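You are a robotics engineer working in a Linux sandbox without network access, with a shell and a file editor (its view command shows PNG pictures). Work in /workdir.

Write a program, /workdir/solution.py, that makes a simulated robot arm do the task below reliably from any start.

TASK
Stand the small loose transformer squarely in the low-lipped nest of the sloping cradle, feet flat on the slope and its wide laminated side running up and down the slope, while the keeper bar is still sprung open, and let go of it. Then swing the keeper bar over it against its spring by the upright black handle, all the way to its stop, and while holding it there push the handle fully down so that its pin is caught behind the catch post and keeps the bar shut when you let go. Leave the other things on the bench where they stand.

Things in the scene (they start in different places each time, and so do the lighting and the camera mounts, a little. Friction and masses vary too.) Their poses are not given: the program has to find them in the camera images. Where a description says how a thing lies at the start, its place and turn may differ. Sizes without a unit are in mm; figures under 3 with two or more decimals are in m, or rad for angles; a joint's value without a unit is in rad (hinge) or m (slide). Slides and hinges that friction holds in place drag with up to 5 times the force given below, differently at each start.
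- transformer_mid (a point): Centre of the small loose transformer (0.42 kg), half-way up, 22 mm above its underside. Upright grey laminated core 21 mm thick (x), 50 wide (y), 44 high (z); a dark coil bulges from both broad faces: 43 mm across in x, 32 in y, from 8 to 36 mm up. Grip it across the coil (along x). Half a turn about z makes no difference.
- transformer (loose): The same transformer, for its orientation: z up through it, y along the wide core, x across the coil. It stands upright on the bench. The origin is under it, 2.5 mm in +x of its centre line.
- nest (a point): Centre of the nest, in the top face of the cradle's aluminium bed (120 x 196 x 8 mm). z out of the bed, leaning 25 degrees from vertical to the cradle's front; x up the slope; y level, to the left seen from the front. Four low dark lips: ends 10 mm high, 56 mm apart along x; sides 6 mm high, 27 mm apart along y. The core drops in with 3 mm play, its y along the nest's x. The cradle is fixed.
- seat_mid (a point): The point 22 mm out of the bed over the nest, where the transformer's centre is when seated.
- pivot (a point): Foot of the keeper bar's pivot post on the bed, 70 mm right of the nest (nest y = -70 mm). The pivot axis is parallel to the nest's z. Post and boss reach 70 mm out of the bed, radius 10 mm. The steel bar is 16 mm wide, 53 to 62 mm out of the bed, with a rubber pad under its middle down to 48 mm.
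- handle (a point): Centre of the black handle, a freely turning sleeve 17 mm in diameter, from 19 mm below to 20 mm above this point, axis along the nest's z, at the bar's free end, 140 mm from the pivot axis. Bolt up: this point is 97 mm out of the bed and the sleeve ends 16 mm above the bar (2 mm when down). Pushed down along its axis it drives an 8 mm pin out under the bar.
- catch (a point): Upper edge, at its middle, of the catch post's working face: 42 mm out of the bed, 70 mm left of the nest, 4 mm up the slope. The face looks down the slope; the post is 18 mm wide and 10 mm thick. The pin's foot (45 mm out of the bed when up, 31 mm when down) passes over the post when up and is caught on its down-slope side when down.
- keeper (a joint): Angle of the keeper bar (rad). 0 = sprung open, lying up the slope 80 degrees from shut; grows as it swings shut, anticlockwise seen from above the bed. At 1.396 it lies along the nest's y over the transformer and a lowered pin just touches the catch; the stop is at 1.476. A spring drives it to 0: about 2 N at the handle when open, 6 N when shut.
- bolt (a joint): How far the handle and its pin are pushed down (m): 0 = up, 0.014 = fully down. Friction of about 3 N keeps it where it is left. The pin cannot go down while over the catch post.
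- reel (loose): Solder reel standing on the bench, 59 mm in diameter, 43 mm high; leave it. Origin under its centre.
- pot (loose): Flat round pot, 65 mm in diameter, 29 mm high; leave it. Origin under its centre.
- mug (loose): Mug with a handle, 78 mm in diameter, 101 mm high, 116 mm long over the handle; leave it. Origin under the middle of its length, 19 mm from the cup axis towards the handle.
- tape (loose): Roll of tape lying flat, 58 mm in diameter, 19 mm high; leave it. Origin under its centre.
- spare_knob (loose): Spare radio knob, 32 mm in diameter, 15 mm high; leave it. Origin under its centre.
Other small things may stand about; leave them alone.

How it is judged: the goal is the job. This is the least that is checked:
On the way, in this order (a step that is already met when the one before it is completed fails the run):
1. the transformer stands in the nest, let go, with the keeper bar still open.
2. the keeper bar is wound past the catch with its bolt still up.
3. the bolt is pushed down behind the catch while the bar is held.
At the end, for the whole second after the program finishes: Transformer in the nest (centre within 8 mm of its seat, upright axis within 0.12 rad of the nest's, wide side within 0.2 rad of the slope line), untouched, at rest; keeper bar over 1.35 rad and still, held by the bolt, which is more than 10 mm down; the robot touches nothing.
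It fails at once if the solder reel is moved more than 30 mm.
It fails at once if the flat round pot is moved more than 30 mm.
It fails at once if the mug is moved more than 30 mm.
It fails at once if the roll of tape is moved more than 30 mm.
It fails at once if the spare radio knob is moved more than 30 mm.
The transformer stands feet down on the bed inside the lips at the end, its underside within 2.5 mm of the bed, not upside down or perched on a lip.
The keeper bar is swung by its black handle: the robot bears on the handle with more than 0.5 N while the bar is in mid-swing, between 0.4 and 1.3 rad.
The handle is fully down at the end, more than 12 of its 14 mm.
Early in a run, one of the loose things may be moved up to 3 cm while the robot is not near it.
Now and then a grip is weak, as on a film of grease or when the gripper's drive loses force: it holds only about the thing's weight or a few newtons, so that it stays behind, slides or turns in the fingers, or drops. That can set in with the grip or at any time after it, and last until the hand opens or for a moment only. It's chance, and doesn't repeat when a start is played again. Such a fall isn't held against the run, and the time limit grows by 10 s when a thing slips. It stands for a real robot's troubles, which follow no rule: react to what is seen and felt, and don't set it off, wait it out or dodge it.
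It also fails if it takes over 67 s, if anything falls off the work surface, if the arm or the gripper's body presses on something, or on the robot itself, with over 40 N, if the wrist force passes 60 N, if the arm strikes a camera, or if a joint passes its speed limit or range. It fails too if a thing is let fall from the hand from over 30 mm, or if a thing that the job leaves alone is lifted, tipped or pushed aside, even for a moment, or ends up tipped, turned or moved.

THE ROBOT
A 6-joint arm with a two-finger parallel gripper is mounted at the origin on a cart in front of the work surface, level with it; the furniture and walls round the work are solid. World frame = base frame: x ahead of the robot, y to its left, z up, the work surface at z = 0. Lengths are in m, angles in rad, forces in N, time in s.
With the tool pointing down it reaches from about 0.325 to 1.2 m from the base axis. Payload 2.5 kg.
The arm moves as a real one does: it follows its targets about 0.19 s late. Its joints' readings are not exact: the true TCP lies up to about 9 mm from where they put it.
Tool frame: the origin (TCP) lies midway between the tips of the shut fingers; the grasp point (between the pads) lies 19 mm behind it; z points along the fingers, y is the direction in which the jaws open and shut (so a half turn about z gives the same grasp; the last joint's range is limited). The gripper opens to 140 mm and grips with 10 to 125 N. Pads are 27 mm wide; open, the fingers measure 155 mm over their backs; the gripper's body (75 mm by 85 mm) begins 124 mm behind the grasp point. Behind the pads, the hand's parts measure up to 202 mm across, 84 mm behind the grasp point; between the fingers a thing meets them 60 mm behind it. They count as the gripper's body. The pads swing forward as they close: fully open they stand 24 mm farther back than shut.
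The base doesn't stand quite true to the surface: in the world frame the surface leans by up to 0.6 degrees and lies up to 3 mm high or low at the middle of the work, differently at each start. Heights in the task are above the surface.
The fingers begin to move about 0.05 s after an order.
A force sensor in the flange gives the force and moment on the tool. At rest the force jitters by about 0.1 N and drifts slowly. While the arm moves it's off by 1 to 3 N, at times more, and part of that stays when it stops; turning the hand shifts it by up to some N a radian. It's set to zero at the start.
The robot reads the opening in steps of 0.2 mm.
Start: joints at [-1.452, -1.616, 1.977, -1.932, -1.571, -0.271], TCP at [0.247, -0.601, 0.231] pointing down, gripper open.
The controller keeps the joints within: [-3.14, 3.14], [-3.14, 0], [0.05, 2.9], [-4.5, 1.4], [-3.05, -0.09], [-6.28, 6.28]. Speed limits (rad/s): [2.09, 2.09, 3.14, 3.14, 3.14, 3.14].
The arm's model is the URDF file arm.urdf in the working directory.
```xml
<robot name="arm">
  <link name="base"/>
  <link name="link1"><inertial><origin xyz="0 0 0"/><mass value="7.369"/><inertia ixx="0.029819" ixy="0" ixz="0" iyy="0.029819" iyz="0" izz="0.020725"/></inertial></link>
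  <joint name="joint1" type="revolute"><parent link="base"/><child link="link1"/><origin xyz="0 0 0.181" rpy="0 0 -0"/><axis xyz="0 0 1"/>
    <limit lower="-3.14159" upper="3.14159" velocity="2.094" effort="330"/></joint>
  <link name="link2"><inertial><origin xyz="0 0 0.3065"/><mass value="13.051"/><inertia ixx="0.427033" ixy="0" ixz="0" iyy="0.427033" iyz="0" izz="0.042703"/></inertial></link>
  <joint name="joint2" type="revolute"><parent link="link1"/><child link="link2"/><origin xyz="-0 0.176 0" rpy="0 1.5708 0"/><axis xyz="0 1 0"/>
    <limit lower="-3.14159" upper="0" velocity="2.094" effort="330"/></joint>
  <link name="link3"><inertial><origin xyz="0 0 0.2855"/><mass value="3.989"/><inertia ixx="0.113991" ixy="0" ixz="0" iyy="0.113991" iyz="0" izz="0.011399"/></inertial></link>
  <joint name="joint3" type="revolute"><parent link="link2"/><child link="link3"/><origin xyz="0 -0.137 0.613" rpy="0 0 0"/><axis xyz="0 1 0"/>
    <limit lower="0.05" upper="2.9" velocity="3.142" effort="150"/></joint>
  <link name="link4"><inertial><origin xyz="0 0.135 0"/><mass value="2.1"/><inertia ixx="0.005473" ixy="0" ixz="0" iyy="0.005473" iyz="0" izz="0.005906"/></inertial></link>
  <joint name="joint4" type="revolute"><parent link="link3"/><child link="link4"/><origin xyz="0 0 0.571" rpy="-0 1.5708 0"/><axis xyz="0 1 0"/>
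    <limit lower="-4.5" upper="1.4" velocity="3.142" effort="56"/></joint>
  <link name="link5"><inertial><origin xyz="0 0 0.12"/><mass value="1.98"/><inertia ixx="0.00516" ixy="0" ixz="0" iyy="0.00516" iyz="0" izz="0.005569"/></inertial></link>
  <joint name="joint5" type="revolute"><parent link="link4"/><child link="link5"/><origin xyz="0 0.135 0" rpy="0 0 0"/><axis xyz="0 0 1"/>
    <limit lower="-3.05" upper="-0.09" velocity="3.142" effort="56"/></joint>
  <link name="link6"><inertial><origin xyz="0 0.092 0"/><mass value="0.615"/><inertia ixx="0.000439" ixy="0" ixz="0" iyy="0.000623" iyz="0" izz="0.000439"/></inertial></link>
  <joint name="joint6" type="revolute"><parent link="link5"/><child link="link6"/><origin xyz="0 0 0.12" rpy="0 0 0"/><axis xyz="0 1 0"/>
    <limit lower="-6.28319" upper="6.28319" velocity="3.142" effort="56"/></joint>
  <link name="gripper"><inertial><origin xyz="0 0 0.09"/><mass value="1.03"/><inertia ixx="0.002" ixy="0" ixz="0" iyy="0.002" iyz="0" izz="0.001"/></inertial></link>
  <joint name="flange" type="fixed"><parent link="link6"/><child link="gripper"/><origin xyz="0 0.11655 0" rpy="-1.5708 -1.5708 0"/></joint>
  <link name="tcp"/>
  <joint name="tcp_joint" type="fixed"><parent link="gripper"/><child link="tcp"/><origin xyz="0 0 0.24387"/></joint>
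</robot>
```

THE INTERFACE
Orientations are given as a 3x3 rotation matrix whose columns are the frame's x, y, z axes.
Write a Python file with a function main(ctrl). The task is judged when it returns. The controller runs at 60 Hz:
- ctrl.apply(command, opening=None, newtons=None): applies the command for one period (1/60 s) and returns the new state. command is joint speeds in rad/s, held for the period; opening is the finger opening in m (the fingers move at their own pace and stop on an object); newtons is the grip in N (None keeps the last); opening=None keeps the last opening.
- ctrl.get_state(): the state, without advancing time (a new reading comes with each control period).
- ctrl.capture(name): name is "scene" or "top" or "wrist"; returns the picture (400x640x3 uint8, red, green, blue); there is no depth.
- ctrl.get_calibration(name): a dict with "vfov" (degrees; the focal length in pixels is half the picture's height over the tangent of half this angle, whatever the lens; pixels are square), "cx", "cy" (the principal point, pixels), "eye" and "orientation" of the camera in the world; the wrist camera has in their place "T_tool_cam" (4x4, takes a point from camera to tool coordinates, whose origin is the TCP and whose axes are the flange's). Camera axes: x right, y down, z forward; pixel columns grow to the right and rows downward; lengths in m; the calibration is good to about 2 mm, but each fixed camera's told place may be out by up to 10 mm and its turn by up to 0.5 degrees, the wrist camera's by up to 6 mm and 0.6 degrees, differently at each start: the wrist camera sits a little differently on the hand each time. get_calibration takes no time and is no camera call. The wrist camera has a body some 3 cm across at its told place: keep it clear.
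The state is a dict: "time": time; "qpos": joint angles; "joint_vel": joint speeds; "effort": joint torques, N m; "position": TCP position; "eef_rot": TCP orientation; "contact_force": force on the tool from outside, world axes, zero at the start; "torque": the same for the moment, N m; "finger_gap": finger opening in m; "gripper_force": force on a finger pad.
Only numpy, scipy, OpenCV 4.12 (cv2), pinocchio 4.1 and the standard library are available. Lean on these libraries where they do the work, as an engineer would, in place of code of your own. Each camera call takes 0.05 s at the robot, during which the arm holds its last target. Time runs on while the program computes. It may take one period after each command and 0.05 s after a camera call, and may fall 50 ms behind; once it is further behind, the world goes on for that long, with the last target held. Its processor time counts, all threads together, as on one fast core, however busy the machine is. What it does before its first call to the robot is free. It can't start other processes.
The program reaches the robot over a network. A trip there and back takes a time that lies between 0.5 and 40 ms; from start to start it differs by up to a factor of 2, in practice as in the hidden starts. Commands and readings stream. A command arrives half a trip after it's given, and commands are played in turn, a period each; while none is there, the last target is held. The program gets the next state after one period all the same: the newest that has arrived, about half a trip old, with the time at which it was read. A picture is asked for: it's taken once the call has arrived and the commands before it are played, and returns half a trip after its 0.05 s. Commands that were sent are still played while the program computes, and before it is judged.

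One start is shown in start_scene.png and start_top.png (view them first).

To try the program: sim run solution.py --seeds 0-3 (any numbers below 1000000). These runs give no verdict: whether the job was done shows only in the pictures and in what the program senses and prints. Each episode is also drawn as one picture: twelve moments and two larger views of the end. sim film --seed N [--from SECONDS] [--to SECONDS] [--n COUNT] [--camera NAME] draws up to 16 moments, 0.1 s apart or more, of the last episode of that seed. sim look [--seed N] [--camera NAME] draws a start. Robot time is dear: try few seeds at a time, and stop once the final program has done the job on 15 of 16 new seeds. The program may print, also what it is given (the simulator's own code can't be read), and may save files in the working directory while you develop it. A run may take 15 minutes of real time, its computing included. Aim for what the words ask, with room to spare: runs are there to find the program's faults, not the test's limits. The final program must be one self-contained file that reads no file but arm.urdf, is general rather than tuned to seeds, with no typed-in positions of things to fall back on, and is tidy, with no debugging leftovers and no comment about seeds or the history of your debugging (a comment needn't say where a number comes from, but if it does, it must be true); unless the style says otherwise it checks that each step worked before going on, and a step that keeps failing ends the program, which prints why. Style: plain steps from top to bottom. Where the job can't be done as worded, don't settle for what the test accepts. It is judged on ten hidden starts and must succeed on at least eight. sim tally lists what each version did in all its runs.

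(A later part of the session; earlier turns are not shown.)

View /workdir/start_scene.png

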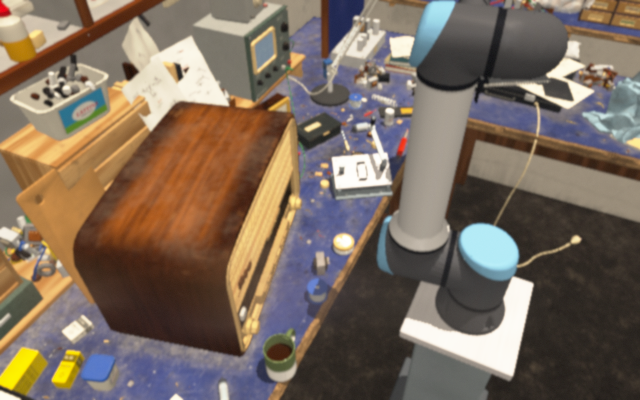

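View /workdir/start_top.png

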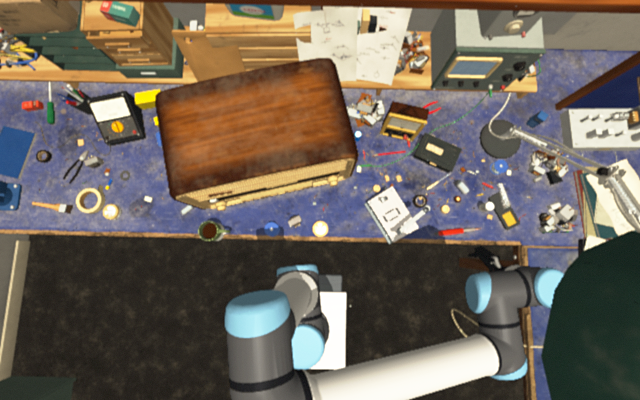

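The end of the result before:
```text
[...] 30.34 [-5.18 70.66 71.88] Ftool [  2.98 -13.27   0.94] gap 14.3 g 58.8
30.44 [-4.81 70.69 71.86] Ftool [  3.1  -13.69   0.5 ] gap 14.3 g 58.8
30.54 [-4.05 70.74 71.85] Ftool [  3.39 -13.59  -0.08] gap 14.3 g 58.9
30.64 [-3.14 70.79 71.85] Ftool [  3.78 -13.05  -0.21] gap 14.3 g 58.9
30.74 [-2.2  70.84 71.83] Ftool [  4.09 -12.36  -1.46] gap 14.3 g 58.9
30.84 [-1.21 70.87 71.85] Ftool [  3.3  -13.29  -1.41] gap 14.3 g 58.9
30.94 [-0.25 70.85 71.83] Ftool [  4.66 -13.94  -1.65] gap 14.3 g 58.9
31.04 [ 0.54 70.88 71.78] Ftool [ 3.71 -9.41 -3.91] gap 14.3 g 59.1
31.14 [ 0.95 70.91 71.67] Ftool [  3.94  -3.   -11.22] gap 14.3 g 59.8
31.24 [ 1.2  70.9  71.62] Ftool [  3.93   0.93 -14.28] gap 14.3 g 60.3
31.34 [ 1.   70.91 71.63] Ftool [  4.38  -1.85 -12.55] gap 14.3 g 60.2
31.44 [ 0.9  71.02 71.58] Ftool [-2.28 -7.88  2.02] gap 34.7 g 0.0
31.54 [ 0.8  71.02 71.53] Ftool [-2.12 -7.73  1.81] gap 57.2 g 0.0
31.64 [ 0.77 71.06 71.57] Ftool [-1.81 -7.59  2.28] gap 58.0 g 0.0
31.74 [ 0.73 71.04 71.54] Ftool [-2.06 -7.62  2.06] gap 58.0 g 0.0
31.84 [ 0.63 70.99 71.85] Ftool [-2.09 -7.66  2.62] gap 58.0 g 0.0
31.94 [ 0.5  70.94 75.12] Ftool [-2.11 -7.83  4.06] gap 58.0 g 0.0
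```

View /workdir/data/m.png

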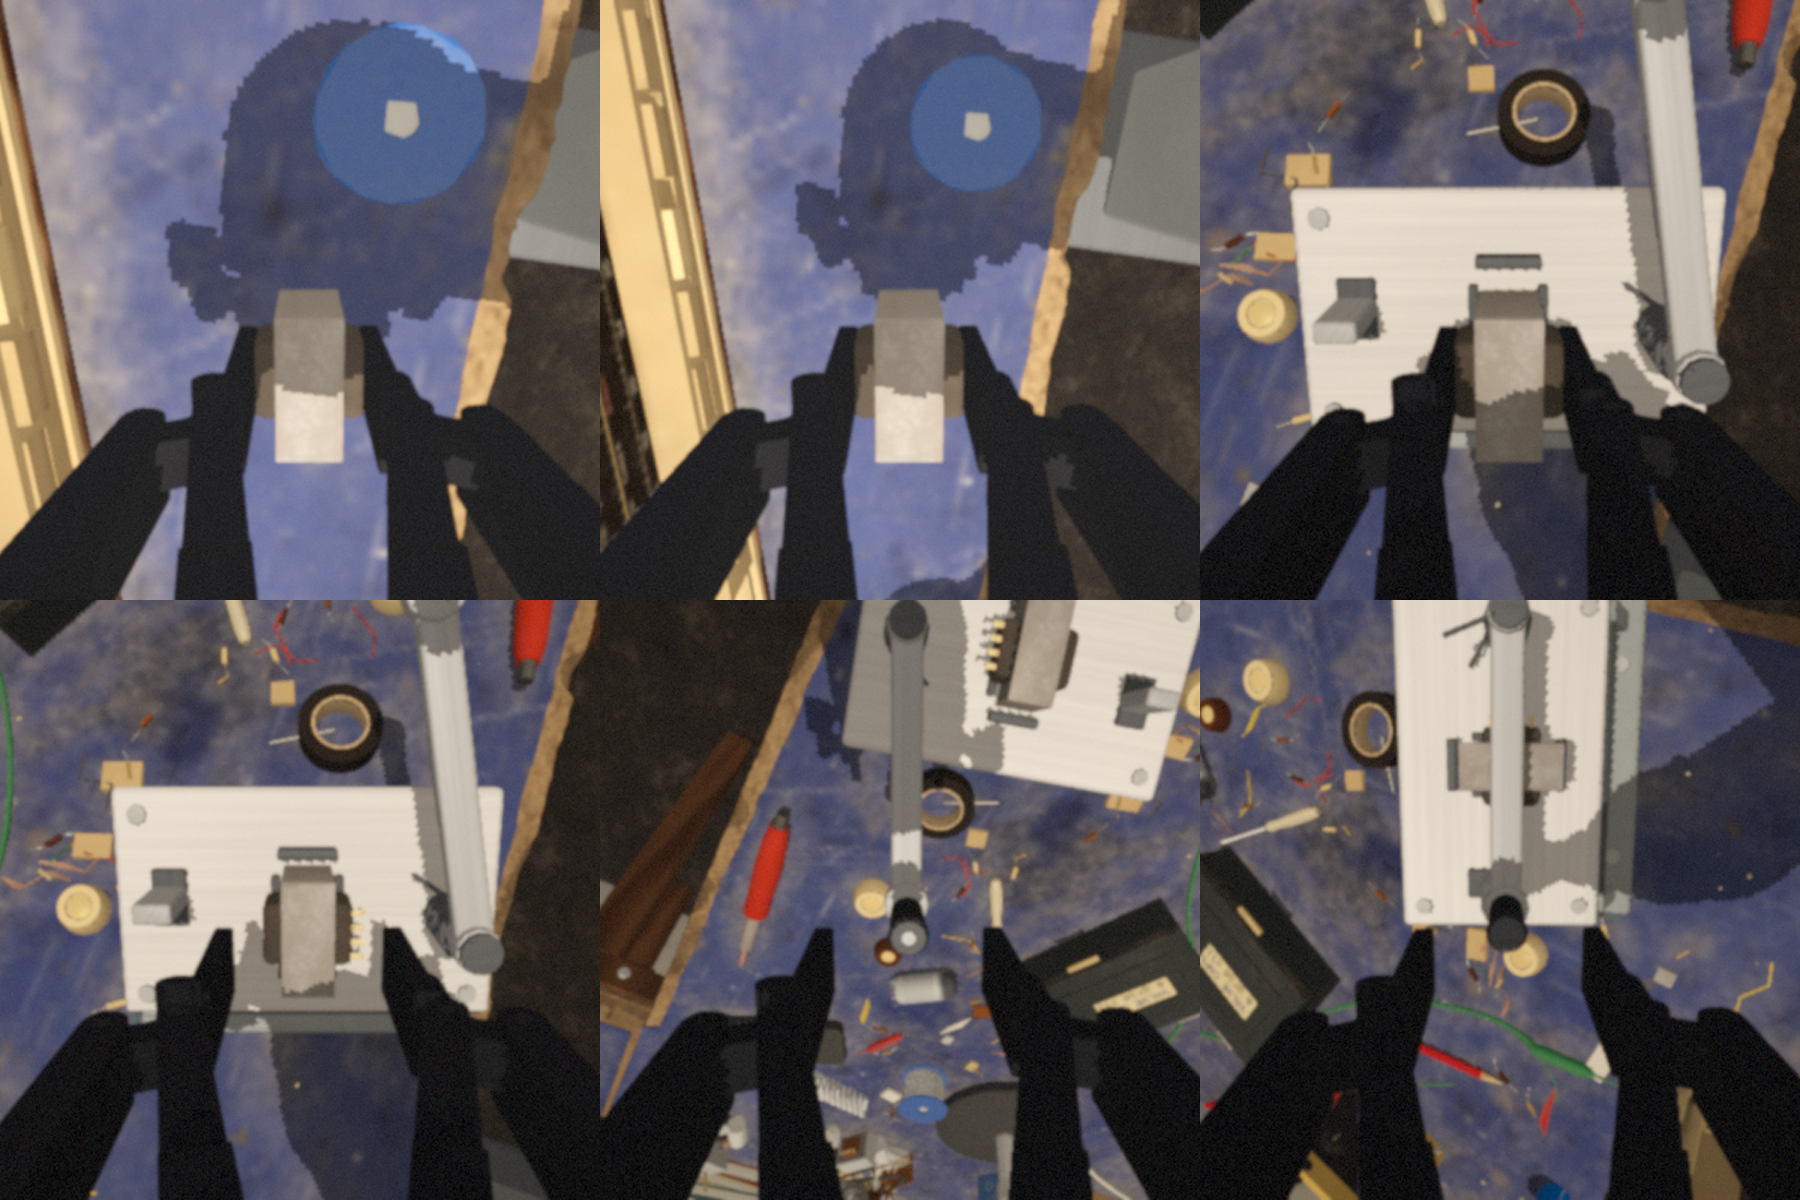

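```bash
cd /workdir; python - <<'E'
import pickle,glob,numpy as np
from scipy.optimize import least_squares
from scipy.special import erf
for f in sorted(glob.glob('data/p2_*')):
    im=pickle.load(open(f,'rb'))[0][4][0].astype(float)[...,1]
    out=[]
    for g in (.7,1,1.5,2.2):
        c=[]
        for r in range(228,248):
            row=im[r,245:290];k=np.argmax(row[2:]-row[:-2])+1;y=row[k-5:k+6];x=np.arange(-5,6)
            s=least_squares(lambda p:(p[0]**g+(p[1]**g-p[0]**g)*.5*(1+erf((x-p[2])/p[3]/2**.5)))**(1/g)-y,[abs(y[0])+1,y[-1],0,1]);c.append((s.cost,s.x[2]+k,s.x[3]))
        out.append(np.median(c,0).round(2))
    print(*out)
E
```

```text
[10.03 24.42  1.07] [ 8.48 24.54  1.05] [ 7.53 24.72  1.03] [ 7.42 24.95  0.99]
[28.25 17.25  1.13] [24.35 17.43  1.1 ] [20.09 17.67  1.04] [16.91 17.94  0.97]
[34.73 24.41  1.16] [34.87 24.63  1.11] [29.5  24.93  1.03] [25.47 25.24  0.94]
[ 8.61 26.53  1.04] [ 8.41 26.63  1.03] [ 8.1  26.8   1.01] [ 8.   27.01  0.97]
[16.52 17.4   1.12] [15.01 17.55  1.1 ] [13.76 17.77  1.05] [14.36 18.03  0.99]
```

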